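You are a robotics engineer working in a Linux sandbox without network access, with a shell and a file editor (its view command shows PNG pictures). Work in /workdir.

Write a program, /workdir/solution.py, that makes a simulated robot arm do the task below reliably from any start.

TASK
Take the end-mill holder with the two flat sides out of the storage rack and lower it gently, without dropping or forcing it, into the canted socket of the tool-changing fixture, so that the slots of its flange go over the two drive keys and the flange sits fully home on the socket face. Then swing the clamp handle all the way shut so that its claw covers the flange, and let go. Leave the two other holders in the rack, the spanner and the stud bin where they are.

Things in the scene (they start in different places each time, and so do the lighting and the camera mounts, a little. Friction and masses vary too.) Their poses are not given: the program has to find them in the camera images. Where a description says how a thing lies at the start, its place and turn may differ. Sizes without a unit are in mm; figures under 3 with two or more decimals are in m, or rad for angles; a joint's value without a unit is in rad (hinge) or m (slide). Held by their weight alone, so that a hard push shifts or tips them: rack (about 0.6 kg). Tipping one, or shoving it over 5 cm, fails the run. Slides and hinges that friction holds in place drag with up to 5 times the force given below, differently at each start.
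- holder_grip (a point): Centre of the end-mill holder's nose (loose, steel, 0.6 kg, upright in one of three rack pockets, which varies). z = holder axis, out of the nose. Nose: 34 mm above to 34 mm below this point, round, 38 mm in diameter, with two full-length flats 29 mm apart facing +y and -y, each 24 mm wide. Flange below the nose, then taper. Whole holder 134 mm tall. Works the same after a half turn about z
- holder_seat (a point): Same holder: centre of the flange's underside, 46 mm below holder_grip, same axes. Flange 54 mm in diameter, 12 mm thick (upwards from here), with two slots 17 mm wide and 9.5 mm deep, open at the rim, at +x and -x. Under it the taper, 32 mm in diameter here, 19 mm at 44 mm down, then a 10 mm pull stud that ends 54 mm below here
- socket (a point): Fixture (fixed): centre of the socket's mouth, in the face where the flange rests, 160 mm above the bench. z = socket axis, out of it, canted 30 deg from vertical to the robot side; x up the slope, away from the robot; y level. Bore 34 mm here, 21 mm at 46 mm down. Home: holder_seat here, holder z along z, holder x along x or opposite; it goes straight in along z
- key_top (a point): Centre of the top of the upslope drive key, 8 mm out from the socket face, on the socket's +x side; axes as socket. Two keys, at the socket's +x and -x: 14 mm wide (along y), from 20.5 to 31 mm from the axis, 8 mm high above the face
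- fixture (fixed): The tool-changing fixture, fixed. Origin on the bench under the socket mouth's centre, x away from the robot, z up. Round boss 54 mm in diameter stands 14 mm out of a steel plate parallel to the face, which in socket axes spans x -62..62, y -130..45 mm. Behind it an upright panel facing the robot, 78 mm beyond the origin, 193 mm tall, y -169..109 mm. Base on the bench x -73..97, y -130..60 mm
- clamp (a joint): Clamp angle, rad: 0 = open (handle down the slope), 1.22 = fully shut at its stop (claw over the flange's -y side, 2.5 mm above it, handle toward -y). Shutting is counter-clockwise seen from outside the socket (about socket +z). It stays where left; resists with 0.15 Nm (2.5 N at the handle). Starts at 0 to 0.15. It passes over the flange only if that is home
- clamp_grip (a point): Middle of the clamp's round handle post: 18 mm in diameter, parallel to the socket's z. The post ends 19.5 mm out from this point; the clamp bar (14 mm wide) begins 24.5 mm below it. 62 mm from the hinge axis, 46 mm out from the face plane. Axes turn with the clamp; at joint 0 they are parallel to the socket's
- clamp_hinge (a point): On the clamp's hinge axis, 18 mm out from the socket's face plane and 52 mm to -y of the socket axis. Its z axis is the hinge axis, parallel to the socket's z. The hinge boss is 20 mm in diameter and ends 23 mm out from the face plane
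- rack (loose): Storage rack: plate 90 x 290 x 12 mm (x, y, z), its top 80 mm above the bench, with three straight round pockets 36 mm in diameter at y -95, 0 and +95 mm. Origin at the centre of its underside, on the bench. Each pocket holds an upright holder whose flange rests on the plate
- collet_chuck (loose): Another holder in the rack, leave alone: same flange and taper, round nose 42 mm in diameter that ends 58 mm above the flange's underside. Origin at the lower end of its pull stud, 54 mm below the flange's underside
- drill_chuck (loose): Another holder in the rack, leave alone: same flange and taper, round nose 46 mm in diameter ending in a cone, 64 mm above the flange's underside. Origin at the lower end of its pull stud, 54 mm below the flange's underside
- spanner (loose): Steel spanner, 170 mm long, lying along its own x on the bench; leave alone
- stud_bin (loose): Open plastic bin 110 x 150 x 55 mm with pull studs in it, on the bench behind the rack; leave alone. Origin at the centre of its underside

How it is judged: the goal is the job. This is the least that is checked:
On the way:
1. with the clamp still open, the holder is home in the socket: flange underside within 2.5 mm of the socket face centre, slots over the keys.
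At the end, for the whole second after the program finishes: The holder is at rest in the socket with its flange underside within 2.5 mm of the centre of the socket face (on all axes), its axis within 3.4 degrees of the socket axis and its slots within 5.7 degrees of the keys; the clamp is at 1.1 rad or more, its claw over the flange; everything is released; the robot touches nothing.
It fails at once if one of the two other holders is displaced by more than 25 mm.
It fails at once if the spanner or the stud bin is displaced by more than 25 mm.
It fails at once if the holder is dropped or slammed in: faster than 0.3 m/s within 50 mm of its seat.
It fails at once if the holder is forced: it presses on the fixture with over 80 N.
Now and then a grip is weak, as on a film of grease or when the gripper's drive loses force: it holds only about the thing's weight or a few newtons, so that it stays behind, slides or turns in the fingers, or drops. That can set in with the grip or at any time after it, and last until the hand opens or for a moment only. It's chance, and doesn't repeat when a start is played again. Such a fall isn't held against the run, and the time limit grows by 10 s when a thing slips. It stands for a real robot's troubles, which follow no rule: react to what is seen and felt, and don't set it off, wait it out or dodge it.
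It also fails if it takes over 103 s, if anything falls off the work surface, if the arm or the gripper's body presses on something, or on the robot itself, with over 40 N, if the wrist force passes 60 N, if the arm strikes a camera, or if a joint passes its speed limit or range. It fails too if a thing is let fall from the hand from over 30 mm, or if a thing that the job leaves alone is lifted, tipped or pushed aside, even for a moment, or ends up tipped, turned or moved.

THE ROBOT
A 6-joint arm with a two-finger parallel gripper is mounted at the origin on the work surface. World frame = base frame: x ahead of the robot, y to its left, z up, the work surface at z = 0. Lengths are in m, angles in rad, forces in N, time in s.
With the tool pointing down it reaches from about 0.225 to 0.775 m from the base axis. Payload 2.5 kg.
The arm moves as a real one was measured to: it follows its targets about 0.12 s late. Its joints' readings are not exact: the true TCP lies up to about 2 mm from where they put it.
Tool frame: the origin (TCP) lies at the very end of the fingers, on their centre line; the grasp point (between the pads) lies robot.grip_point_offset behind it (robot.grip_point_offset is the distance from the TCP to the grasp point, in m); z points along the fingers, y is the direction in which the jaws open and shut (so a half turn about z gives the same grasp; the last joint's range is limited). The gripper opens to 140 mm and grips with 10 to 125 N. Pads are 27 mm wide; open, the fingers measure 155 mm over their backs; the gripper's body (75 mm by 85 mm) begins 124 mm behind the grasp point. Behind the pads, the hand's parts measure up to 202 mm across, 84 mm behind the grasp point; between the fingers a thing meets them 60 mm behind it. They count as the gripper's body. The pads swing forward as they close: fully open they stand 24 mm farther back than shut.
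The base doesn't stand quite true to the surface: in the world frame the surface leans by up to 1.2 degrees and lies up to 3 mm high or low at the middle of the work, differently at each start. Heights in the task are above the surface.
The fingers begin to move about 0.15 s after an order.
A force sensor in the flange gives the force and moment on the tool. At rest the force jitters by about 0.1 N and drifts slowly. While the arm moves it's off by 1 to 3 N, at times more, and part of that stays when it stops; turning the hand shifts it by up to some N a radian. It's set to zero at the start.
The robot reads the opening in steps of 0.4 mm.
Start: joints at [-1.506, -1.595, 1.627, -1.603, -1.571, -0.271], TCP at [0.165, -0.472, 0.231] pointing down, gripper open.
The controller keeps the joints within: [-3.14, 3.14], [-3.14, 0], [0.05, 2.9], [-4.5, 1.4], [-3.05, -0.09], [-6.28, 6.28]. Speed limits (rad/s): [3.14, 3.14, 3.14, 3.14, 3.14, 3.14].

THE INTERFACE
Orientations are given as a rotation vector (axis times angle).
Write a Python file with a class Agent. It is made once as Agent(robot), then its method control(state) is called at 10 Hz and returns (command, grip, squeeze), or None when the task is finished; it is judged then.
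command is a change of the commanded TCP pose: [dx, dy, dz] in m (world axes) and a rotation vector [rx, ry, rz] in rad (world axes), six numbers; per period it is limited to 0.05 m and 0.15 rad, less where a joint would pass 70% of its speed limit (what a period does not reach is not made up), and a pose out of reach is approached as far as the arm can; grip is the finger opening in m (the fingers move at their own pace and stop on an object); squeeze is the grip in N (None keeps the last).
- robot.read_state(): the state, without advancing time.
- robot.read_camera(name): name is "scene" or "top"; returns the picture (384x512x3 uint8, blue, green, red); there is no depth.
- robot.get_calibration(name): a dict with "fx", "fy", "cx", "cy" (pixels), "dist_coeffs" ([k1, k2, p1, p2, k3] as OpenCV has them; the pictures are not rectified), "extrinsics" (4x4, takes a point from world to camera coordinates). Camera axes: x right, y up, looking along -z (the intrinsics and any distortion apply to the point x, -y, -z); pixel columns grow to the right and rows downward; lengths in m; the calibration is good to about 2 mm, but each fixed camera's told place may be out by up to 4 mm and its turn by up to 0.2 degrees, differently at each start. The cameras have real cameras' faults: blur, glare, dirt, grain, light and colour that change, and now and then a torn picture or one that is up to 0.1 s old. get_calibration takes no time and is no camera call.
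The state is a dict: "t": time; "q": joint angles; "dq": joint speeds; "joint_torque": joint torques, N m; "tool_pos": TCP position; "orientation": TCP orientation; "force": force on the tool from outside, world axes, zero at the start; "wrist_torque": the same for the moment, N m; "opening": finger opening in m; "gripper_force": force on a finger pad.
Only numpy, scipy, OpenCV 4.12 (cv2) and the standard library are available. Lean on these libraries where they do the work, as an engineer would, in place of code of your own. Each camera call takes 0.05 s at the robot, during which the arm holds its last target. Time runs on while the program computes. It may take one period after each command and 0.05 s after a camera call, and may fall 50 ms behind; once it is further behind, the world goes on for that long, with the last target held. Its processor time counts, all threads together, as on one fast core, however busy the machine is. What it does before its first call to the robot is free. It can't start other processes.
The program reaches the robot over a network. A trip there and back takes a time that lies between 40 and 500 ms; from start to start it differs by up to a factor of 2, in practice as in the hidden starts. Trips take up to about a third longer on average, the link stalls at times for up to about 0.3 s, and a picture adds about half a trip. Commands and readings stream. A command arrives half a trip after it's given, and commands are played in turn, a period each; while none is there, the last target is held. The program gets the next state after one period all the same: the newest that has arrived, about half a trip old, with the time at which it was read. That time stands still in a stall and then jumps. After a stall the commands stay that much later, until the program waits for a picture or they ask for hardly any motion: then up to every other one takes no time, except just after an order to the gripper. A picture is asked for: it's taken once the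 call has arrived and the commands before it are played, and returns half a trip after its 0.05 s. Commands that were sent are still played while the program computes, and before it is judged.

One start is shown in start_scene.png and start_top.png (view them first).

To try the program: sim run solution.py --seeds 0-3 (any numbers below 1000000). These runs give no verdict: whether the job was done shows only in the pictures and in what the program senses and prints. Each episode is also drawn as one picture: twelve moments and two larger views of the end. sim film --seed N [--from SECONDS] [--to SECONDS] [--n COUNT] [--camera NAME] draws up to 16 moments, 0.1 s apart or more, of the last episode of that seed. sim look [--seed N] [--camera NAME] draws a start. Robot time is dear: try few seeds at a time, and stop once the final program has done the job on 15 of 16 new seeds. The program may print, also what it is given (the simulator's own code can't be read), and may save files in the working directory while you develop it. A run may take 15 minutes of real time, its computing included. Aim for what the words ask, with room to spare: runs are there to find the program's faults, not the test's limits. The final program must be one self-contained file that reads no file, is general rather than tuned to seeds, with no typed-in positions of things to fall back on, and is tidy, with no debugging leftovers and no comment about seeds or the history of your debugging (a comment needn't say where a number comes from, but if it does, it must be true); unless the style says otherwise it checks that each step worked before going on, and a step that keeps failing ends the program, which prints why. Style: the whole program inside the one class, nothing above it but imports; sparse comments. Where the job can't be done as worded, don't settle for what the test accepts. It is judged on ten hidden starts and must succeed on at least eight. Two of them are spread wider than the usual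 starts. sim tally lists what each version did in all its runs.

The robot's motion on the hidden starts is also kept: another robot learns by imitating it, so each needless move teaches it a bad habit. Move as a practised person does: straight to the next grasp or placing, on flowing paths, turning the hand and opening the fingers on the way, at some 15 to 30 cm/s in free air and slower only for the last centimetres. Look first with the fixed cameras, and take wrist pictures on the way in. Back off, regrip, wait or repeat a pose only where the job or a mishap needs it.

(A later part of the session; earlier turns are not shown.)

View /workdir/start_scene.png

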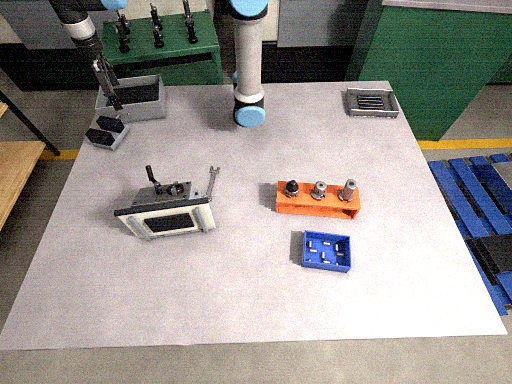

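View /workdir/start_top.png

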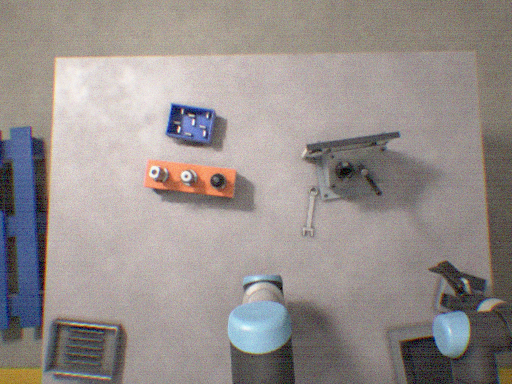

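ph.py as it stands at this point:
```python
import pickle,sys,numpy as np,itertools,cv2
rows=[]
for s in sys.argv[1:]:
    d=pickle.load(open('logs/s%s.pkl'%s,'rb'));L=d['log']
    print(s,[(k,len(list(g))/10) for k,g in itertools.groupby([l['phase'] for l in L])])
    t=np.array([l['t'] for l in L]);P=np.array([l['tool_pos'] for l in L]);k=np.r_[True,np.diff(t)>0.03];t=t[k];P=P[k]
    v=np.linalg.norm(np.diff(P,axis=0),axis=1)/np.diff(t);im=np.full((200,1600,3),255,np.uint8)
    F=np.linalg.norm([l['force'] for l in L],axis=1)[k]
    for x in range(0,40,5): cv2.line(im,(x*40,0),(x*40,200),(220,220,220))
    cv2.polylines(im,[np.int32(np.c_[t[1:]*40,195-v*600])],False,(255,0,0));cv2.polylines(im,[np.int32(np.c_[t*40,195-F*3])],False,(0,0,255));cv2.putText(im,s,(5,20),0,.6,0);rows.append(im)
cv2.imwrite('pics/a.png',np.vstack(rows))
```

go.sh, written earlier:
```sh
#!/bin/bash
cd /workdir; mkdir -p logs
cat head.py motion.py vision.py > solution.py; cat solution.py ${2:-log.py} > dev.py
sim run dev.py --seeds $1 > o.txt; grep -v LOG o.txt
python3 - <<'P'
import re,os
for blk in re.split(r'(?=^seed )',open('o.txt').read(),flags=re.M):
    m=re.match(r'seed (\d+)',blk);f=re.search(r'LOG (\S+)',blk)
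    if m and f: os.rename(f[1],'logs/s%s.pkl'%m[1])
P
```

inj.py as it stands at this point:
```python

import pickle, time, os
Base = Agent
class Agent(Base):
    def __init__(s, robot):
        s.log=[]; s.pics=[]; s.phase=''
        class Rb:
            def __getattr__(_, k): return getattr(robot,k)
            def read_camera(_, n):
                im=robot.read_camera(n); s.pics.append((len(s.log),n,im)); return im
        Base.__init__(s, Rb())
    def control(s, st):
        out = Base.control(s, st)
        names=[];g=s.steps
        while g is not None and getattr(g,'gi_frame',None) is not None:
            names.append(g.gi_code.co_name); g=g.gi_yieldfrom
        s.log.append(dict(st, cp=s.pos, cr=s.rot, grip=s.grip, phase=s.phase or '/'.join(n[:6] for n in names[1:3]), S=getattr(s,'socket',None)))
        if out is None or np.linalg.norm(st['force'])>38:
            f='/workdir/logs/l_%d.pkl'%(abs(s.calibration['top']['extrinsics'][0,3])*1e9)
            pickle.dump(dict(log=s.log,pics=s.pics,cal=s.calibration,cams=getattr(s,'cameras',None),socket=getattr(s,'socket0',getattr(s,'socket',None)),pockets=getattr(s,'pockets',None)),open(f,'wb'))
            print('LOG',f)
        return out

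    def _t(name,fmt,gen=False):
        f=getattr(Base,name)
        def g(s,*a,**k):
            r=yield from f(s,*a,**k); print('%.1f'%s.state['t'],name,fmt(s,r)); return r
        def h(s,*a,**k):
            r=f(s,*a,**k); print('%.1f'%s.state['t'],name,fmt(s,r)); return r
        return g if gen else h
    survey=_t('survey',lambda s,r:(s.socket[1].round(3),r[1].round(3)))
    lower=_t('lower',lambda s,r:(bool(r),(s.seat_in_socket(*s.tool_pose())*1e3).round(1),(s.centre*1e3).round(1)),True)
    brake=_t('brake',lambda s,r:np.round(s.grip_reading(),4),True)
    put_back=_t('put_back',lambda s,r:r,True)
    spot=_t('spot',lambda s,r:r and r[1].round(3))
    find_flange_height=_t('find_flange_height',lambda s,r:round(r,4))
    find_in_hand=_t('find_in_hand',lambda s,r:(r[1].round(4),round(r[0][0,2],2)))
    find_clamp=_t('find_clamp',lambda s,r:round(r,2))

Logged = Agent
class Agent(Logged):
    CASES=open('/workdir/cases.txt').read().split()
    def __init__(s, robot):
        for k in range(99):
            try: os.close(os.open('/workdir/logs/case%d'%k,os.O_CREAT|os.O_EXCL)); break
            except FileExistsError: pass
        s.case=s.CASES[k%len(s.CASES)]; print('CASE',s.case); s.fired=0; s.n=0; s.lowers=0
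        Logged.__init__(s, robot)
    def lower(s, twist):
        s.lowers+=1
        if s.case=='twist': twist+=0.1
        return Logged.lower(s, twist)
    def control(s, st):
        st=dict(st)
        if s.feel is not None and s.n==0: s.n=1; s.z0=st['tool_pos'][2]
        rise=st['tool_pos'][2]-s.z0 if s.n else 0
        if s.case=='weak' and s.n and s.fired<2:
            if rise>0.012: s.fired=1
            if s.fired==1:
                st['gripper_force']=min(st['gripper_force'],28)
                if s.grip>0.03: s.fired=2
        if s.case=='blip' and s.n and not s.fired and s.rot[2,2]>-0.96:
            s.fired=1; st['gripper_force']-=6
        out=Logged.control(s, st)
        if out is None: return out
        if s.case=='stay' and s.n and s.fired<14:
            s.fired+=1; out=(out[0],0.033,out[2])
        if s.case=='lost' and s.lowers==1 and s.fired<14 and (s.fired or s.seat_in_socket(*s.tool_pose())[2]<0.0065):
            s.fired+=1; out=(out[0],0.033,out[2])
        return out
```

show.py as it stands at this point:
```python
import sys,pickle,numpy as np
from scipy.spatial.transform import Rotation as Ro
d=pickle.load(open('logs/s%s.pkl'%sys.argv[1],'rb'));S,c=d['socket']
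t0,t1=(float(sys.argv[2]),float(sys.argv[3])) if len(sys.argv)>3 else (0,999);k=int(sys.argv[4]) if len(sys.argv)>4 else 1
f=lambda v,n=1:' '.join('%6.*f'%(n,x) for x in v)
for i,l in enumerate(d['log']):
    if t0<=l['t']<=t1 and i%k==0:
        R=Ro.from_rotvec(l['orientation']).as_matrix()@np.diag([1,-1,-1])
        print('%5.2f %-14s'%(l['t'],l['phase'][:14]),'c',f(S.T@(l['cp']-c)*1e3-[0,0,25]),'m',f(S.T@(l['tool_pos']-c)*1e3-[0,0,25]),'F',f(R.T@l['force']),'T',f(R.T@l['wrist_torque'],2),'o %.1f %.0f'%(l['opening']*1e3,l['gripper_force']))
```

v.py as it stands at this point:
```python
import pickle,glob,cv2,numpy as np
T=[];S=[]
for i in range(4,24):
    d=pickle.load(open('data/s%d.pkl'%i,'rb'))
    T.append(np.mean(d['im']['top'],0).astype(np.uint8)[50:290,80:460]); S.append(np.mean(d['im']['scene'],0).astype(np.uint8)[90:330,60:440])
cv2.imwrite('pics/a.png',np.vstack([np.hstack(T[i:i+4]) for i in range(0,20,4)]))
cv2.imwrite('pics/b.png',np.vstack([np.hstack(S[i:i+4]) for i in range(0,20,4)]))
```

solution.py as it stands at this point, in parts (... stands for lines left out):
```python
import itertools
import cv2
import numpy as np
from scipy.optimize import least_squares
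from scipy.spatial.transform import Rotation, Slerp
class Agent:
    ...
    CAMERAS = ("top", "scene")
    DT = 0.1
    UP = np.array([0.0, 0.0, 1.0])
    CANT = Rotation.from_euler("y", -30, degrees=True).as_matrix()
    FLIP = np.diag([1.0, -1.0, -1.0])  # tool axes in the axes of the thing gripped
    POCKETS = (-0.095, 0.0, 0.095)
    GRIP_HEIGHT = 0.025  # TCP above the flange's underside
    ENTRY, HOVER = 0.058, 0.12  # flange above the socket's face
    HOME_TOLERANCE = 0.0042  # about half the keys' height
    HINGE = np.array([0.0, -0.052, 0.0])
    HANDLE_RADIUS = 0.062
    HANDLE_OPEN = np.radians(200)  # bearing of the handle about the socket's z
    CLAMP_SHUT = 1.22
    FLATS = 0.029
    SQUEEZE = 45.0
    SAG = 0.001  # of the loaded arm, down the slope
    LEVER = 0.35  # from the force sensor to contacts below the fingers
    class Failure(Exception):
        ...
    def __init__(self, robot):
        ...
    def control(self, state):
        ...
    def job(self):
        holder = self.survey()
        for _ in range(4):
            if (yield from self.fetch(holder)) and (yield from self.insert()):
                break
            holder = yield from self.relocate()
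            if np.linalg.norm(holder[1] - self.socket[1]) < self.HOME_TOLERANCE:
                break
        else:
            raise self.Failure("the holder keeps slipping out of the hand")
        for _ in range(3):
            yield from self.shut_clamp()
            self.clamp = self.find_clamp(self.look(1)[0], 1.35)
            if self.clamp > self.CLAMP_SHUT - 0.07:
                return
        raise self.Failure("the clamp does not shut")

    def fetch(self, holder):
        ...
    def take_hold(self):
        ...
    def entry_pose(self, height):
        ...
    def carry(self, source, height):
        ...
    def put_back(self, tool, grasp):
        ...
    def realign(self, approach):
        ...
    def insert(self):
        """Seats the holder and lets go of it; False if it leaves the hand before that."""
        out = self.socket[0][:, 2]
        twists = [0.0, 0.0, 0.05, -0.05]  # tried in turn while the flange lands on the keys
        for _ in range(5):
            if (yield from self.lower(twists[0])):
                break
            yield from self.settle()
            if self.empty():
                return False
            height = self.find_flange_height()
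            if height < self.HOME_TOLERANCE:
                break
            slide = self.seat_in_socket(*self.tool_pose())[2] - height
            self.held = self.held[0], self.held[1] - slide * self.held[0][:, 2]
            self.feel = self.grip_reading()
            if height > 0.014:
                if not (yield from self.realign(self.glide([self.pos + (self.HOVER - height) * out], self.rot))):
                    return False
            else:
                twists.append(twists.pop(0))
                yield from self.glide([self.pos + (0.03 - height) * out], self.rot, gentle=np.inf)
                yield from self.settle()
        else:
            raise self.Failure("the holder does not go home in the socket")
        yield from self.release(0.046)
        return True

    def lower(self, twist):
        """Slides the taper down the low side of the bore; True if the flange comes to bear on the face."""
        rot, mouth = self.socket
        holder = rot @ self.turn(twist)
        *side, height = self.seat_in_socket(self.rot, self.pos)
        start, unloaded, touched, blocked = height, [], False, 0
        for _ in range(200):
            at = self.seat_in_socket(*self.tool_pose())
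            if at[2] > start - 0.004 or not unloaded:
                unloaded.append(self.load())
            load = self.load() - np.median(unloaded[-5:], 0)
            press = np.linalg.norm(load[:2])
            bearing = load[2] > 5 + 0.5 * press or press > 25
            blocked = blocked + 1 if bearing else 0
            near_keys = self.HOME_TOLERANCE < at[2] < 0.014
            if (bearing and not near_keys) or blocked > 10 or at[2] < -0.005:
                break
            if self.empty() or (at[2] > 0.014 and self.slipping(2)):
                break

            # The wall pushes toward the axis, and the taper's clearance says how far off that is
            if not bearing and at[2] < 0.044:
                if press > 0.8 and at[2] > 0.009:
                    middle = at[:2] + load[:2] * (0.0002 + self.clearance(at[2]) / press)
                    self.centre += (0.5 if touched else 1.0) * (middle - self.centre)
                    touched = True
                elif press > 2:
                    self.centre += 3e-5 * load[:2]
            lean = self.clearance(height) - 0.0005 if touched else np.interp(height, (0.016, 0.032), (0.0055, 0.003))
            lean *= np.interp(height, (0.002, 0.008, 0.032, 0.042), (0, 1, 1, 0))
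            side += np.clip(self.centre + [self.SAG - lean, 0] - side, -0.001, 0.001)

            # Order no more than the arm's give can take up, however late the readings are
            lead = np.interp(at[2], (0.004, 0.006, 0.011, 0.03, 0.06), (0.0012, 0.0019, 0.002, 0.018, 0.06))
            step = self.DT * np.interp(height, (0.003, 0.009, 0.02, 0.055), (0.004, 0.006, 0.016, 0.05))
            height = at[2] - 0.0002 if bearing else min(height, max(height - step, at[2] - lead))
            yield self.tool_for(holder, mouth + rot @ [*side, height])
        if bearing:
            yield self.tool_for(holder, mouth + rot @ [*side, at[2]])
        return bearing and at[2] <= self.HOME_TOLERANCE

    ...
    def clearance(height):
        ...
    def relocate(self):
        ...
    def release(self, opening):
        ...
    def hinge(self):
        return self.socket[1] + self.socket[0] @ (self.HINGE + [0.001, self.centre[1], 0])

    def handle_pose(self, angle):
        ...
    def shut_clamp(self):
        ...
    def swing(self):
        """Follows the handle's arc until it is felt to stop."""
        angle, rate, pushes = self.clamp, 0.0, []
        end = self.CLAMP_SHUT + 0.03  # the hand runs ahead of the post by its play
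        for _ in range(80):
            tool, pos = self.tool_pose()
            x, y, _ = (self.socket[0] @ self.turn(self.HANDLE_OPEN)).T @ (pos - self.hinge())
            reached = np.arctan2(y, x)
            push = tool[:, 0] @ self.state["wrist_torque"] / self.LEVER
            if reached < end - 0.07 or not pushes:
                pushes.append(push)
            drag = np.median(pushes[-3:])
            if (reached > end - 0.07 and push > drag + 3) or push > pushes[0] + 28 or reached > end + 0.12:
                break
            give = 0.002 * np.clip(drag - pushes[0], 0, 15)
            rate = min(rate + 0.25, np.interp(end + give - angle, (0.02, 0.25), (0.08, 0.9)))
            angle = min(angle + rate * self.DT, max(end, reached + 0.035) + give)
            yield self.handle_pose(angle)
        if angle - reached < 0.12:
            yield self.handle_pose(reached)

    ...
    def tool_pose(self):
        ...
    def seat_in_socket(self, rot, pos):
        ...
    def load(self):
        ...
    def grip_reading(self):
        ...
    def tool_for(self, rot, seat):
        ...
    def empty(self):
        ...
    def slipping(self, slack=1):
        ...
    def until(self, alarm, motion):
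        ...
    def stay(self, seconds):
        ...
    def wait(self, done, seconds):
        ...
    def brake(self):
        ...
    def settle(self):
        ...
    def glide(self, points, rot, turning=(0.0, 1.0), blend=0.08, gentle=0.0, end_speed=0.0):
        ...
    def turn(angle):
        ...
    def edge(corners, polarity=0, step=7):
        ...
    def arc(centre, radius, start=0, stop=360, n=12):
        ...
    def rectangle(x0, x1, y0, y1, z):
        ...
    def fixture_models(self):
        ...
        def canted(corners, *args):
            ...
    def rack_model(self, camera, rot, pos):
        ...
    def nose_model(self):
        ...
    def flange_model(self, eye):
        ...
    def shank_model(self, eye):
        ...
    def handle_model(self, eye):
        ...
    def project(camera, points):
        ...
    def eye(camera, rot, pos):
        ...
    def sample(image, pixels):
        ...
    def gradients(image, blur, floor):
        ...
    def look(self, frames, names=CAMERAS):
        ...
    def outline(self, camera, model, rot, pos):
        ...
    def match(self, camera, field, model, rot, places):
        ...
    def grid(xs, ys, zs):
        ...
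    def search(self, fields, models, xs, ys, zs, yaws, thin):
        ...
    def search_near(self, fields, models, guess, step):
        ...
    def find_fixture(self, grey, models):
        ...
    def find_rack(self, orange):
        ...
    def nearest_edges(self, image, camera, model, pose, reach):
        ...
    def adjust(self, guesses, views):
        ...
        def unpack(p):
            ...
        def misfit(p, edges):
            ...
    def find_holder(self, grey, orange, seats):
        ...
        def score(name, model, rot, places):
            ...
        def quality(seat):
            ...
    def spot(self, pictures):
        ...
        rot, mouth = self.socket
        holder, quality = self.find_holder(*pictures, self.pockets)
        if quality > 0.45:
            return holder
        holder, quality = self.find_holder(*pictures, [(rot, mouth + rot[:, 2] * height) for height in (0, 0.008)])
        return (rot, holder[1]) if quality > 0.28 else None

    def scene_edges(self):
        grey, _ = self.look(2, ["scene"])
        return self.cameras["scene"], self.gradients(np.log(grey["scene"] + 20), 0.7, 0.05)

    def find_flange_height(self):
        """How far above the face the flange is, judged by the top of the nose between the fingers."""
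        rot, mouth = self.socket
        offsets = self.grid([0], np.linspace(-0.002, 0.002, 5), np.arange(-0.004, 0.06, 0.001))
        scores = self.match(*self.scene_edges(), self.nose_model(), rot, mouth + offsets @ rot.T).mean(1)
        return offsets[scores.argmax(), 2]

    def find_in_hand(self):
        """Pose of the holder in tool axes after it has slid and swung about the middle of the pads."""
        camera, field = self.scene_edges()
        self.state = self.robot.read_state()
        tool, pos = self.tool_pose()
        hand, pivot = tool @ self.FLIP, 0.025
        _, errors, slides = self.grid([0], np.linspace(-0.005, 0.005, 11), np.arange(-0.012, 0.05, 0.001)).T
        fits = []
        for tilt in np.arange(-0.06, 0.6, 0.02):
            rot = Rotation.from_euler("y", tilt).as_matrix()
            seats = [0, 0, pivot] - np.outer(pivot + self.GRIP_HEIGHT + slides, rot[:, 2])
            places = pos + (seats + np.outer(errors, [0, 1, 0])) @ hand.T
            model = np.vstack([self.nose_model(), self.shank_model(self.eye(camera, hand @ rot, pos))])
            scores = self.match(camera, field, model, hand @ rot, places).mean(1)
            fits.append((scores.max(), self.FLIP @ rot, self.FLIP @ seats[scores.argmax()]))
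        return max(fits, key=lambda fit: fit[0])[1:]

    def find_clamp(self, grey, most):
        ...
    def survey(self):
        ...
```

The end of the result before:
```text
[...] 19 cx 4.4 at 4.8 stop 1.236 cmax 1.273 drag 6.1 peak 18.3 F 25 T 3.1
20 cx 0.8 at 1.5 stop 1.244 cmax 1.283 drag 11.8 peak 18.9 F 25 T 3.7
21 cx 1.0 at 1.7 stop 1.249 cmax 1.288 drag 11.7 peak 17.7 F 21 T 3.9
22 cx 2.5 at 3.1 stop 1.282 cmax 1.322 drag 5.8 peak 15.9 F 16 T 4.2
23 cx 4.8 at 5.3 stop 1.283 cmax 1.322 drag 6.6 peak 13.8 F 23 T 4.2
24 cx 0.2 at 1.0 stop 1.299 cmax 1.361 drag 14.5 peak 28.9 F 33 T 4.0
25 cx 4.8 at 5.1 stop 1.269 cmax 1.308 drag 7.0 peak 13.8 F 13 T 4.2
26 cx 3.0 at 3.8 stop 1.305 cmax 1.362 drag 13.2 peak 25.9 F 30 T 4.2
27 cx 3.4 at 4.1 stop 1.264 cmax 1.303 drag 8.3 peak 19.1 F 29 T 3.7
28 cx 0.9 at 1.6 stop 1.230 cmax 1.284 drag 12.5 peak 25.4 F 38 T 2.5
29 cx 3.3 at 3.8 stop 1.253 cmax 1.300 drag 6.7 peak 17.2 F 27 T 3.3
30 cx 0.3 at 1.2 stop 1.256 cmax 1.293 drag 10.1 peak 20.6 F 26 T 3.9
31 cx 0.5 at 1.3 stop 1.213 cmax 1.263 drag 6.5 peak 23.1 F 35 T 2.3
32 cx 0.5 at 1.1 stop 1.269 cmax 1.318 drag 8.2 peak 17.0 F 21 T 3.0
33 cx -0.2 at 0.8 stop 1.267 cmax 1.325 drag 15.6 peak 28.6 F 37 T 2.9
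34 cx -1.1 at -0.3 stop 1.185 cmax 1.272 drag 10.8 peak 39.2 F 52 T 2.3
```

```bash
cd /workdir && python3 - <<'E'
s=open('solution.py').read()
def r(a,b):
    global s
    assert s.count(a)==1,a
    s=s.replace(a,b)
r('''    HOME_TOLERANCE = 0.0042  # about half the keys' height
''','''    FELT_HOME, SEEN_HOME = 0.0035, 0.0045  # highest readings of a flange that is clear of the keys' tops
''')
r("self.socket[1]) < self.HOME_TOLERANCE:","self.socket[1]) < self.SEEN_HOME:")
r('''            self.clamp = self.find_clamp(self.look(1)[0], 1.35)
''','''            grey, _ = self.look(1)
            if self.find_flange_height(grey) > self.SEEN_HOME:
                raise self.Failure("the holder is not seen home under the clamp")
            self.clamp = self.find_clamp(grey, 1.35)
''')
r('''        twists = [0.0, 0.0, 0.05, -0.05]  # tried in turn while the flange lands on the keys
        for _ in range(5):
            if (yield from self.lower(twists[0])):''','''        for _ in range(4):
            if (yield from self.lower()):''')
r('''            height = self.find_flange_height()
            if height < self.HOME_TOLERANCE:''','''            height = self.find_flange_height(self.look(2, ["scene"])[0])
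            if height < self.SEEN_HOME:''')
r('''                twists.append(twists.pop(0))
''','')
r("def lower(self, twist):","def lower(self):")
r('''        holder = rot @ self.turn(twist)
''','')
r("start, unloaded, touched, blocked = height, [], False, 0","start, holder, unloaded, touched, blocked = height, rot, [], False, 0")
r('''            blocked = blocked + 1 if bearing else 0
            near_keys = self.HOME_TOLERANCE < at[2] < 0.014
            if (bearing and not near_keys) or blocked > 10 or at[2] < -0.005:
                break
''','''            on_keys = bearing and self.FELT_HOME < at[2] < 0.014
            blocked += on_keys
            if (bearing and not on_keys) or blocked > 32 or at[2] < -0.005:
                break
''')
r('''            height = at[2] - 0.0002 if bearing else min(height, max(height - step, at[2] - lead))
''','''            height = at[2] - 0.0003 if bearing else min(height, max(height - step, at[2] - lead))
            holder = rot @ self.turn(0.07 * np.sin(blocked * np.pi / 16))  # to and fro until the slots find the keys
''')
r("return bearing and at[2] <= self.HOME_TOLERANCE","return bearing and at[2] <= self.FELT_HOME")
r("(self.HINGE + [0.001, self.centre[1], 0])","(self.HINGE + [self.centre[0] / 2, self.centre[1], 0])")
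r('''        angle, rate, pushes = self.clamp, 0.0, []
        end = self.CLAMP_SHUT + 0.03  # the hand runs ahead of the post by its play
''','''        angle, end, rate, pushes = self.clamp, self.CLAMP_SHUT, 0.0, []
''')
r("reached > end + 0.12","reached > end + 0.15")
r('''    def scene_edges(self):
        grey, _ = self.look(2, ["scene"])
''','''    def scene_edges(self, grey):
''')
r("def find_flange_height(self):","def find_flange_height(self, grey):")
r("judged by the top of the nose between the fingers.","judged by the top of the nose.")
r("self.match(*self.scene_edges(), ","self.match(*self.scene_edges(grey), ")
r("camera, field = self.scene_edges()",'camera, field = self.scene_edges(self.look(2, ["scene"])[0])')
open('solution.py','w').write(s)
s=open('inj.py').read()
r('''    def lower(s, twist):
        s.lowers+=1
        if s.case=='twist': twist+=0.1
        return Logged.lower(s, twist)
''','''    def lower(s):
        s.lowers+=1
        return Logged.lower(s)
    def tool_for(s,rot,seat):
        if s.case.startswith('twist') and s.feel: rot=rot@s.turn(float(s.case[5:]))
        return Logged.tool_for(s,rot,seat)
''')
open('inj.py','w').write(s)
E
echo twist0.1 twist-0.09 twist0.075 twist-0.075 > cases.txt; rm -f logs/case*; ./go.sh 33,34,36,37 inj.py; python3 ph.py 33 34 36 37
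```

```text
seed 33: ran (29.56 s, 1.98 s of it while the program computed)
  peaks (forces smoothed over 0.04 s; joint_speed as a share of its limit): {'wrist_N': 35.52, 'joint_speed': 0.34}
  printed:
    CASE twist0.1
    0.0 find_clamp 0.02
    0.0 survey (array([ 0.681, -0.032,  0.16 ]), array([0.4  , 0.232, 0.08 ]))
    20.0 lower (True, array([ 0.8,  2.5, -2.9]), array([0.1, 2.5]))
    27.1 find_flange_height -0.004
    27.1 find_clamp 1.25
seed 34: ran (26.27 s, 2.07 s of it while the program computed)
  peaks (forces smoothed over 0.04 s; joint_speed as a share of its limit): {'wrist_N': 49.31, 'joint_speed': 0.39}
  printed:
    CASE twist-0.09
    0.0 find_clamp -0.01
    0.0 survey (array([ 0.608, -0.132,  0.161]), array([0.417, 0.084, 0.081]))
    17.2 lower (True, array([4.9, 1.8, 1.8]), array([4.9, 1.7]))
    23.3 find_flange_height 0.001
    23.3 find_clamp 1.19
seed 36: ran (37.07 s, 2.02 s of it while the program computed)
  peaks (forces smoothed over 0.04 s; joint_speed as a share of its limit): {'wrist_N': 32.18, 'joint_speed': 0.52}
  printed:
    CASE twist-0.075
    0.0 find_clamp 0.11
    0.0 survey (array([ 0.514, -0.099,  0.162]), array([0.409, 0.114, 0.082]))
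    17.9 lower (True, array([ 1.6, -0.1, -0.3]), array([ 0.8, -0. ]))
    25.3 find_flange_height 0.001
    25.3 find_clamp 1.14
    30.0 find_flange_height 0.001
    30.0 find_clamp 1.11
    34.3 find_flange_height 0.001
    34.3 find_clamp 1.11
    Stopped: the clamp does not shut
seed 37: ran (26.38 s, 2.14 s of it while the program computed)
  peaks (forces smoothed over 0.04 s; joint_speed as a share of its limit): {'wrist_N': 30.85, 'joint_speed': 0.43}
  printed:
    CASE twist0.075
    0.0 find_clamp 0.0
    0.0 survey (array([ 0.481, -0.054,  0.16 ]), array([0.48 , 0.36 , 0.074]))
    17.1 lower (True, array([0.5, 0.6, 3.3]), array([0.6, 1. ]))
    23.8 find_flange_height 0.0
    23.8 find_clamp 1.23
seed 33 drawn, picture: /workdir/pics/film_80_33.png
seed 34 drawn, picture: /workdir/pics/film_80_34.png
seed 36 drawn, picture: /workdir/pics/film_80_36.png
seed 37 drawn, picture: /workdir/pics/film_80_37.png
4 run
33 [('fetch/glide', 3.9), ('fetch/take_h', 0.7), ('fetch/until', 2.9), ('insert/g', 8.9), ('insert/releas', 0.6), ('shut_c/glide', 1.7), ('shut_c', 0.2), ('shut_c/swing', 3.5), ('shut_c', 0.2), ('shut_c/glide', 0.9), ('', 0.1)]
34 [('fetch/glide', 3.5), ('fetch/take_h', 0.8), ('fetch/until', 2.6), ('insert/g', 6.0), ('insert/releas', 0.8), ('shut_c/glide', 1.7), ('shut_c', 0.2), ('shut_c/swing', 2.3), ('shut_c', 0.2), ('shut_c/glide', 0.9), ('', 0.1)]
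36 [('fetch/glide', 3.8), ('fetch/take_h', 0.8), ('fetch/until', 2.8), ('insert/g', 6.5), ('insert/releas', 0.6), ('shut_c/glide', 1.7), ('shut_c', 0.2), ('shut_c/swing', 3.8), ('shut_c', 0.2), ('shut_c/glide', 1.9), ('shut_c', 0.2), ('shut_c/swing', 1.1), ('shut_c', 0.2), ('shut_c/glide', 1.9), ('shut_c', 0.2), ('shut_c/swing', 0.9), ('shut_c', 0.2), ('shut_c/glide', 0.9), ('', 0.1)]
37 [('fetch/glide', 4.5), ('fetch/take_h', 0.7), ('fetch/until', 3.4), ('insert/g', 4.5), ('insert/releas', 0.6), ('shut_c/glide', 1.7), ('shut_c', 0.2), ('shut_c/swing', 3.1), ('shut_c', 0.2), ('shut_c/glide', 0.9), ('', 0.1)]
```

```bash
cd /workdir && python3 show.py 34 12 24 2; python3 show.py 36 22 30 2; python3 show.py 37 15.5 18 1; cat > fin.py <<'E'
import pickle,numpy as np,cv2,sys
from solution import Agent as A
a=A.__new__(A)
T=[]
for s in sys.argv[1:]:
    d=pickle.load(open('logs/s%s.pkl'%s,'rb'));S,c=d['socket'];row=[]
    for n in('scene','top'):
        cam=d['cams'][n]
        im=[im for i,k,im in d['pics'] if k==n][-1]
        u=A.project(cam,c+S@[0,-0.045,0.025]).astype(int)
        t=cv2.resize(im[u[1]-32:u[1]+32,u[0]-48:u[0]+48],None,fx=4,fy=4,interpolation=cv2.INTER_CUBIC)
        h=c+S@A.HINGE;R=S@a.turn(A.HANDLE_OPEN+1.22)
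        for q in A.project(cam,h+a.handle_model(A.eye(cam,R,h))[:,:3]*1e-3@R.T): cv2.circle(t,tuple(np.int32((q-u+[48,32]+.5)*4)),0,(0,255,0),-1)
        row.append(t)
    t=np.vstack(row);cv2.putText(t,s,(5,20),0,.6,(0,255,255));T.append(t)
while len(T)%4:T.append(T[0]*0)
cv2.imwrite('pics/b.png',np.vstack([np.hstack(T[i:i+4]) for i in range(0,len(T),4)]))
E
python3 fin.py 33 34 36 37
```

View /workdir/pics/b.png

```text
12.12 insert/g       c   -2.0   -0.0   23.6 m    1.0    0.1   42.6 F   -2.0   -0.3   -6.6 T  -0.19   2.03  -0.03 o 28.3 44
12.34 insert/g       c   -2.6    0.0   19.9 m    0.2    0.1   35.2 F   -1.2    0.0   -6.4 T  -0.19   2.04  -0.04 o 28.3 44
12.46 insert/g       c   -0.6    2.0   16.9 m   -0.6    0.3   31.8 F    1.0    1.2   -5.3 T   0.45   1.09  -0.04 o 28.3 44
12.68 insert/g       c    1.4    3.4   14.4 m   -1.1    0.6   26.3 F    5.1    3.5   -3.6 T   1.23  -0.64  -0.05 o 28.3 45
12.92 insert/g       c    3.2    3.2   12.3 m   -1.4    0.7   21.7 F    7.0    3.4   -3.6 T   1.51  -1.31  -0.07 o 28.3 45
13.14 insert/g       c    3.3    2.3   10.6 m   -0.7    1.5   18.0 F    4.7    0.1   -4.3 T  -0.02  -0.57  -0.03 o 28.3 45
13.32 insert/g       c    3.6    2.3    9.7 m    0.5    3.0   15.2 F    2.0   -0.4   -4.7 T  -0.21   0.54  -0.03 o 28.3 45
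13.53 insert/g       c    3.7    2.1    9.3 m    1.8    3.3   12.7 F    0.2   -0.7   -6.0 T  -0.38   1.63  -0.03 o 28.3 45
13.71 insert/g       c    3.7    2.1    8.8 m    2.3    3.0   10.8 F   -1.2    0.0   -6.3 T  -0.20   1.93  -0.04 o 28.3 44
13.93 insert/g       c    3.8    2.1    9.2 m    2.7    2.3    9.5 F   -2.4   -0.0   -1.2 T  -0.13   2.32  -0.02 o 28.3 45
14.13 insert/g       c    3.7    2.1    8.9 m    3.1    2.2    9.2 F   -3.5    0.3    2.9 T   0.02   2.50  -0.00 o 28.3 45
14.32 insert/g       c    3.8    2.1    8.7 m    3.4    2.1    9.0 F   -4.2   -0.1    7.0 T   0.08   2.73  -0.00 o 28.3 46
14.52 insert/g       c    3.8    2.1    8.6 m    3.8    1.8    8.9 F   -2.3   -0.5    6.5 T  -0.29   2.16  -0.05 o 28.3 46
14.73 insert/g       c    3.7    2.1    8.9 m    3.7    1.7    9.2 F   -0.7   -1.6    3.4 T  -0.59   1.57  -0.07 o 28.3 46
14.93 insert/g       c    4.8    1.3    7.7 m    2.8    2.3    8.2 F   -1.5    0.2   -6.4 T  -0.06   2.07  -0.04 o 28.3 45
15.14 insert/g       c    5.1    1.3    6.6 m    2.8    2.2    8.0 F   -1.1   -0.0   -6.4 T  -0.05   1.99  -0.05 o 28.3 45
15.21 insert/g       c    5.5    1.3    6.1 m    2.8    2.2    8.0 F   -0.8   -0.4   -6.5 T  -0.05   2.00  -0.05 o 28.3 45
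15.51 insert/g       c    5.5    1.3    5.6 m    3.5    1.7    7.6 F   -1.2    0.8   -6.5 T   0.31   2.07  -0.02 o 28.3 45
15.72 insert/g       c    5.8    1.3    5.1 m    3.8    1.7    7.0 F   -1.5    1.4   -6.4 T   0.52   2.10  -0.01 o 28.3 45
15.93 insert/g       c    6.0    1.3    4.1 m    4.1    1.7    6.0 F   -1.8    1.5   -5.9 T   0.47   2.09  -0.01 o 28.3 45
16.14 insert/g       c    6.2    1.3    3.7 m    4.5    1.7    5.3 F   -2.0    1.2   -6.0 T   0.48   2.09  -0.01 o 28.3 45
16.33 insert/g       c    6.2    1.3    3.1 m    4.7    1.7    4.5 F   -2.6    1.3   -6.0 T   0.50   2.27  -0.02 o 28.3 45
16.53 insert/g       c    6.3    1.4    2.4 m    4.7    1.7    3.4 F   -3.4    1.3   -5.4 T   0.53   2.76  -0.03 o 28.3 45
16.69 insert/g       c    6.2    1.5    1.7 m    4.8    1.7    2.9 F   -4.4    1.6   -5.0 T   0.59   3.02  -0.03 o 28.3 45
16.92 insert/g       c    6.0    1.7    1.2 m    4.8    1.8    2.4 F   -4.8    2.2   -4.9 T   0.69   3.29  -0.05 o 28.3 45
17.12 insert/g       c    5.9    1.7    1.9 m    4.8    1.8    1.9 F   -9.1    3.1    6.3 T   1.12   4.81  -0.08 o 28.3 46
17.33 insert/releas  c    5.9    1.7    1.9 m    5.1    1.8    1.8 F  -13.6    4.3   19.4 T   1.49   6.31  -0.10 o 28.3 47
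17.40 insert/releas  c    5.9    1.7    1.9 m    5.1    1.8    1.7 F  -14.3    4.4   21.5 T   1.54   6.54  -0.10 o 28.3 48
17.70 insert/releas  c    5.9    1.7    1.9 m    5.1    1.8    1.8 F  -11.8    2.3   15.7 T   0.90   5.57  -0.11 o 28.3 47
17.92 insert/releas  c    5.9    1.7    1.9 m    5.2    1.8    1.8 F    1.4   -0.4   -0.8 T  -0.03   0.93  -0.03 o 32.1 0
18.13 shut_c/glide   c    5.9    1.7   10.2 m    5.9    1.7    1.9 F    1.4   -0.2   -0.6 T  -0.03   0.96  -0.04 o 45.9 0
18.33 shut_c/glide   c    5.9    1.7   34.9 m    5.9    1.7    1.9 F    1.5   -0.2   -0.8 T  -0.03   0.96  -0.03 o 45.9 0
18.52 shut_c/glide   c   -0.2   -5.4   67.4 m    5.9    1.7    2.0 F    1.3   -0.2   -1.0 T  -0.04   0.96  -0.03 o 45.9 0
18.68 shut_c/glide   c  -24.1  -33.5   79.0 m    5.8    1.8    5.9 F    2.5   -0.1   -0.8 T  -0.03   0.94  -0.04 o 45.9 0
18.90 shut_c/glide   c  -48.3  -61.8   70.6 m    5.8    1.7   27.4 F    0.7   -0.1   -1.4 T  -0.01   0.95  -0.04 o 45.9 0
19.13 shut_c/glide   c  -56.0  -70.9   43.4 m    1.4   -4.1   61.6 F    3.8    0.6   -0.1 T   0.12   0.85  -0.05 o 45.9 0
19.33 shut_c/glide   c  -56.0  -70.9   21.4 m  -18.8  -27.9   77.1 F    2.2    0.2    0.0 T   0.14   0.93  -0.05 o 45.9 0
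19.54 shut_c/glide   c  -56.0  -70.9   10.4 m  -43.8  -57.0   72.2 F    1.1   -0.4   -0.3 T   0.17   1.03  -0.04 o 45.9 0
19.72 shut_c         c  -56.0  -70.9    9.0 m  -53.9  -68.9   53.6 F    2.4   -0.3   -1.3 T   0.24   0.97  -0.04 o 45.9 0
19.89 shut_c/swing   c  -55.5  -72.3    9.0 m  -55.9  -70.9   31.5 F    1.9   -1.2   -1.2 T   0.29   0.91  -0.04 o 45.9 0
20.14 shut_c/swing   c  -52.3  -79.4    9.0 m  -56.1  -70.9   12.8 F    1.9   -1.1   -0.8 T   0.31   0.90  -0.05 o 45.9 0
20.33 shut_c/swing   c  -46.2  -88.7    9.0 m  -56.1  -70.9    9.2 F    1.7   -0.9   -0.6 T   0.30   0.90  -0.04 o 45.1 0
20.50 shut_c/swing   c  -38.5  -96.8    9.0 m  -56.1  -70.5    8.8 F   -0.9    9.9    9.4 T   3.84   1.63  -0.08 o 20.1 5
20.67 shut_c/swing   c  -29.5 -103.4    9.0 m  -54.8  -73.9    8.8 F    0.2   10.1    9.0 T   3.97   1.51  -0.09 o 20.1 5
20.94 shut_c/swing   c  -19.5 -108.3    9.0 m  -47.8  -85.4    8.9 F    4.3    9.8    7.0 T   3.99  -0.02  -0.13 o 20.1 5
21.14 shut_c/swing   c   -8.8 -111.2    9.0 m  -40.3  -93.5    8.9 F    9.2    8.9    7.2 T   3.98  -1.62  -0.17 o 20.1 5
21.34 shut_c/swing   c   -1.4 -112.1    9.0 m  -32.3 -100.0    8.6 F    9.0    8.7    2.6 T   4.02  -2.03  -0.17 o 20.1 5
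21.51 shut_c/swing   c    1.6 -112.3    9.0 m  -24.6 -104.6    8.4 F    9.2    8.1    1.3 T   4.06  -2.24  -0.16 o 20.1 5
21.72 shut_c/swing   c    2.9 -112.3    9.0 m  -15.0 -108.4    8.2 F    9.4    9.4    0.2 T   4.13  -2.44  -0.15 o 20.1 5
21.93 shut_c/swing   c    3.7 -112.3    9.0 m   -5.3 -110.5    8.2 F    8.6    8.2    0.2 T   4.06  -2.54  -0.12 o 20.1 5
22.12 shut_c/swing   c   -1.4 -112.1    9.0 m   -1.3 -110.9    8.0 F   11.2   14.6    6.7 T   6.35  -3.42  -0.16 o 20.1 8
22.29 shut_c         c   -1.4 -112.1    9.0 m   -0.8 -110.8    7.8 F   15.8   26.1   17.5 T  10.13  -4.90  -0.24 o 20.1 14
22.54 shut_c/glide   c   -1.4 -112.1   17.6 m   -0.4 -110.7    7.7 F   18.6   34.0   25.4 T  12.86  -6.07  -0.29 o 20.1 18
22.73 shut_c/glide   c   -1.4 -112.1   43.0 m   -1.2 -110.8    7.9 F   12.2   16.7    9.1 T   7.14  -3.76  -0.18 o 20.1 10
22.93 shut_c/glide   c   -1.4 -112.1   66.0 m   -1.3 -112.1    8.9 F    0.6   -2.7   -0.9 T   0.90   0.07  -0.03 o 35.4 0
23.10 shut_c/glide   c   -1.4 -112.1   77.6 m   -1.5 -112.1   11.6 F    0.8   -2.3   -1.6 T   0.92   0.06  -0.04 o 36.2 0
23.33                c   -1.4 -112.1   79.0 m   -1.5 -112.2   32.0 F    1.1   -1.8   -2.0 T   0.92   0.06  -0.03 o 36.2 0
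22.18 shut_c/swing   c    1.1 -114.0    9.0 m  -10.4 -113.6    8.8 F   -1.1    5.8    1.9 T   2.64   1.37   0.01 o 20.1 3
22.41 shut_c/swing   c    1.1 -114.0    9.0 m   -4.7 -114.4    8.8 F   -1.3    5.9    0.4 T   2.66   1.42   0.02 o 20.1 3
22.60 shut_c/swing   c    1.2 -114.0    9.0 m   -1.8 -114.6    8.9 F   -1.2    5.7    0.9 T   2.65   1.40   0.01 o 20.1 3
22.74 shut_c/swing   c    2.2 -114.0    9.0 m   -0.7 -114.6    8.9 F   -1.1    5.7    0.8 T   2.64   1.40   0.02 o 20.1 3
22.97 shut_c/swing   c    3.2 -114.0    9.0 m    0.3 -114.6    8.9 F   -1.1    5.3    1.0 T   2.63   1.40   0.02 o 20.1 3
23.21 shut_c/swing   c    3.5 -113.9    9.0 m    0.5 -114.6    8.9 F   -0.8    5.3    0.7 T   2.63   1.33   0.01 o 20.1 3
23.42 shut_c/swing   c    4.1 -113.9    9.0 m    1.4 -114.6    8.9 F   -1.5    5.0    0.2 T   2.65   1.44   0.02 o 20.1 3
23.58 shut_c/swing   c    5.1 -113.8    9.0 m    2.2 -114.6    8.9 F   -1.8    5.0   -0.1 T   2.65   1.44   0.02 o 20.1 3
23.79 shut_c/swing   c    5.6 -113.8    9.0 m    2.7 -114.6    8.9 F   -1.4    5.4    0.2 T   2.64   1.41   0.02 o 20.1 3
24.01 shut_c/swing   c    6.1 -113.8    9.0 m    3.2 -114.6    8.8 F   -0.4    7.3    1.9 T   3.29   1.23   0.01 o 20.1 4
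24.22 shut_c         c    3.3 -114.0    9.0 m    3.5 -114.5    8.7 F    1.3   14.8    9.2 T   5.67   0.42  -0.01 o 20.1 7
24.41 shut_c/glide   c    3.3 -114.0   11.2 m    3.7 -114.4    8.7 F    2.4   19.1   13.0 T   7.00  -0.08  -0.03 o 20.1 9
24.58 shut_c/glide   c    3.3 -114.0   28.4 m    3.8 -114.4    8.6 F    3.6   20.1   14.5 T   7.55  -0.36  -0.03 o 20.1 10
24.81 shut_c/glide   c    3.3 -114.0   56.0 m    3.2 -114.2    8.9 F    3.5   -0.1   -0.3 T   0.88  -0.11  -0.03 o 26.1 0
24.99 shut_c/glide   c    3.3 -114.0   73.2 m    3.2 -113.9   10.5 F    3.1   -0.1   -0.9 T   0.95  -0.07  -0.03 o 36.2 0
25.15 shut_c/glide   c    3.3 -114.0   79.0 m    3.1 -113.9   19.8 F    3.8    0.8   -0.6 T   0.94  -0.06  -0.03 o 36.2 0
26.70 shut_c/glide   c   -1.6 -113.9   79.0 m    3.3 -114.0   79.0 F    3.0   -0.4    0.2 T   0.95  -0.07  -0.03 o 36.2 0
26.90 shut_c/glide   c   -4.1 -113.8   60.2 m    3.3 -114.0   79.0 F    2.9   -0.2    0.1 T   0.96  -0.07  -0.03 o 36.2 0
27.09 shut_c/glide   c   -4.4 -113.8   32.1 m    2.9 -113.9   79.6 F    3.4   -0.1    0.6 T   0.96  -0.06  -0.03 o 36.2 0
27.30 shut_c/glide   c   -4.4 -113.8   14.8 m   -1.1 -114.0   77.4 F    3.0   -0.2    0.2 T   0.96  -0.07  -0.03 o 36.2 0
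27.47 shut_c/glide   c   -4.4 -113.8    9.0 m   -3.4 -114.1   63.1 F    2.4   -0.6    1.1 T   0.97  -0.05  -0.02 o 36.2 0
27.64 shut_c         c   -4.4 -113.8    9.0 m   -4.2 -114.0   40.4 F    2.9    0.1   -0.2 T   0.95   0.02  -0.03 o 36.2 0
27.88 shut_c/swing   c   -1.7 -114.0    9.0 m   -4.5 -113.8   17.0 F    3.5   -0.0   -0.2 T   0.95   0.05  -0.03 o 36.2 0
28.10 shut_c/swing   c   -0.4 -114.0    9.0 m   -4.4 -113.8   10.7 F    3.0    0.1    0.5 T   0.95   0.05  -0.03 o 36.2 0
28.31 shut_c/swing   c    0.3 -114.0    9.0 m   -4.4 -113.8    9.1 F    3.3    0.8    0.6 T   0.96   0.05  -0.03 o 33.6 0
28.51 shut_c/swing   c    0.3 -114.0    9.0 m   -3.3 -114.0    9.1 F    3.1    0.7   -0.3 T   0.97   0.03  -0.03 o 20.1 0
28.70 shut_c/swing   c    0.8 -114.0    9.0 m   -1.4 -114.0    9.0 F    3.1    1.3    0.4 T   1.29  -0.11  -0.04 o 20.1 1
28.92 shut_c         c   -1.0 -114.0    9.0 m   -0.5 -114.0    8.9 F    4.3    4.4    3.8 T   2.34  -0.38  -0.05 o 20.1 2
29.10 shut_c/glide   c   -1.0 -114.0   11.2 m   -0.1 -114.0    8.9 F    4.4    4.0    4.0 T   2.34  -0.43  -0.05 o 20.1 2
29.31 shut_c/glide   c   -1.0 -114.0   28.4 m   -0.3 -114.0    9.0 F    2.7    0.3    0.0 T   0.95  -0.01  -0.03 o 20.1 0
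29.52 shut_c/glide   c   -1.0 -114.0   56.0 m   -1.0 -114.0    9.0 F    3.4   -0.1    0.7 T   0.95   0.00  -0.03 o 35.4 0
29.67 shut_c/glide   c   -1.0 -114.0   73.2 m   -1.1 -113.9   11.0 F    3.4   -0.0   -0.4 T   0.96  -0.00  -0.03 o 36.2 0
29.90 shut_c/glide   c   -1.0 -114.0   79.0 m   -1.1 -114.0   27.8 F    3.1   -0.3   -0.4 T   0.95  -0.00  -0.03 o 36.2 0
15.50 insert/g       c   -0.8   -0.8    6.8 m    0.7    0.7    8.8 F   -2.4   -5.2   -4.9 T  -0.56   1.86  -0.19 o 28.3 44
15.57 insert/g       c   -0.7   -0.8    6.6 m    0.6    0.8    8.5 F   -2.8   -5.2   -4.6 T  -0.60   1.93  -0.23 o 28.3 44
15.70 insert/g       c   -0.6   -0.8    6.0 m    0.7    0.8    7.8 F   -3.0   -5.0   -3.9 T  -0.59   2.02  -0.30 o 28.3 44
15.82 insert/g       c   -0.4   -0.8    5.5 m    0.5    0.6    7.4 F   -1.1   -3.2   -3.9 T   0.13   1.35  -0.36 o 28.3 44
15.89 insert/g       c   -0.1   -0.7    5.2 m    0.1    0.4    7.1 F    0.7   -1.2   -4.6 T   1.01   0.75  -0.40 o 28.3 44
15.97 insert/g       c    0.1   -0.5    5.0 m   -0.4    0.2    6.9 F    1.8    1.6   -2.7 T   1.94   0.33  -0.43 o 28.3 45
16.09 insert/g       c    0.3   -0.3    4.8 m   -0.5    0.1    6.7 F    2.6    3.2   -0.9 T   2.43   0.03  -0.46 o 28.3 45
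16.21 insert/g       c    0.5   -0.1    4.4 m   -0.5    0.2    6.3 F    3.0    3.7   -0.3 T   2.59   0.06  -0.48 o 28.3 45
16.29 insert/g       c    0.7    0.2    4.0 m   -0.4    0.2    5.9 F    2.4    3.5   -0.4 T   2.57   0.16  -0.52 o 28.3 45
16.41 insert/g       c    0.9    0.4    3.7 m   -0.2    0.2    5.4 F    2.0    3.1    0.1 T   2.49   0.37  -0.56 o 28.3 45
16.51 insert/g       c    1.1    0.6    3.5 m   -0.1    0.2    5.0 F    1.0    2.5   -0.4 T   2.29   0.62  -0.58 o 28.3 45
16.59 insert/g       c    1.2    0.7    3.3 m    0.0    0.2    4.8 F    0.7    2.0   -0.5 T   2.03   0.84  -0.58 o 28.3 45
16.68 insert/g       c    1.3    0.9    3.2 m    0.1    0.3    4.6 F   -0.1    1.1   -0.4 T   1.72   1.05  -0.60 o 28.3 45
16.75 insert/g       c    1.4    1.0    3.0 m    0.2    0.4    4.3 F   -0.9    0.2   -0.4 T   1.43   1.22  -0.61 o 28.3 45
16.92 insert/g       c    1.4    1.0    3.4 m    0.4    0.5    3.7 F   -1.9   -1.9   -0.2 T   0.78   1.63  -0.63 o 28.3 45
16.99 insert/g       c    1.4    1.0    3.5 m    0.5    0.5    3.5 F   -2.2   -2.3   -0.4 T   0.51   1.79  -0.64 o 28.3 45
17.06 insert/releas  c    1.4    1.0    3.5 m    0.5    0.6    3.3 F   -2.3   -2.9   -0.6 T   0.27   1.91  -0.63 o 28.3 45
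17.21 insert/releas  c    1.4    1.0    3.5 m    0.7    0.7    3.1 F   -3.3   -4.0   -0.7 T  -0.17   2.11  -0.64 o 28.3 45
17.31 insert/releas  c    1.4    1.0    3.5 m    0.7    0.7    2.9 F   -3.5   -5.0   -0.4 T  -0.41   2.22  -0.66 o 28.3 45
17.40 insert/releas  c    1.4    1.0    3.5 m    0.7    0.8    2.9 F   -3.0   -5.4   -3.1 T  -0.64   2.05  -0.89 o 28.3 45
17.51 insert/releas  c    1.4    1.0    3.5 m    0.7    0.8    3.0 F   -0.9   -6.7   -8.7 T  -1.07   1.41  -1.28 o 28.3 44
17.57 insert/releas  c    1.4    1.0    3.5 m    0.7    0.8    3.0 F   -0.7   -6.9   -9.7 T  -1.19   1.29  -1.35 o 28.3 44
17.71 shut_c/glide   c    1.4    1.0    5.6 m    1.3    1.0    3.4 F    0.1   -3.4   -1.0 T   0.11   0.91  -0.02 o 44.0 0
17.79 shut_c/glide   c    1.4    1.0   11.7 m    1.4    1.0    3.5 F    0.0   -3.6   -1.5 T   0.11   0.93  -0.01 o 45.9 0
17.91 shut_c/glide   c    1.4    1.0   21.9 m    1.4    1.0    3.5 F    0.1   -3.4   -1.5 T   0.11   0.93  -0.01 o 45.9 0
18.00 shut_c/glide   c    1.4    1.0   36.2 m    1.4    1.0    3.5 F    0.2   -3.5   -1.5 T   0.11   0.94  -0.01 o 45.9 0
```

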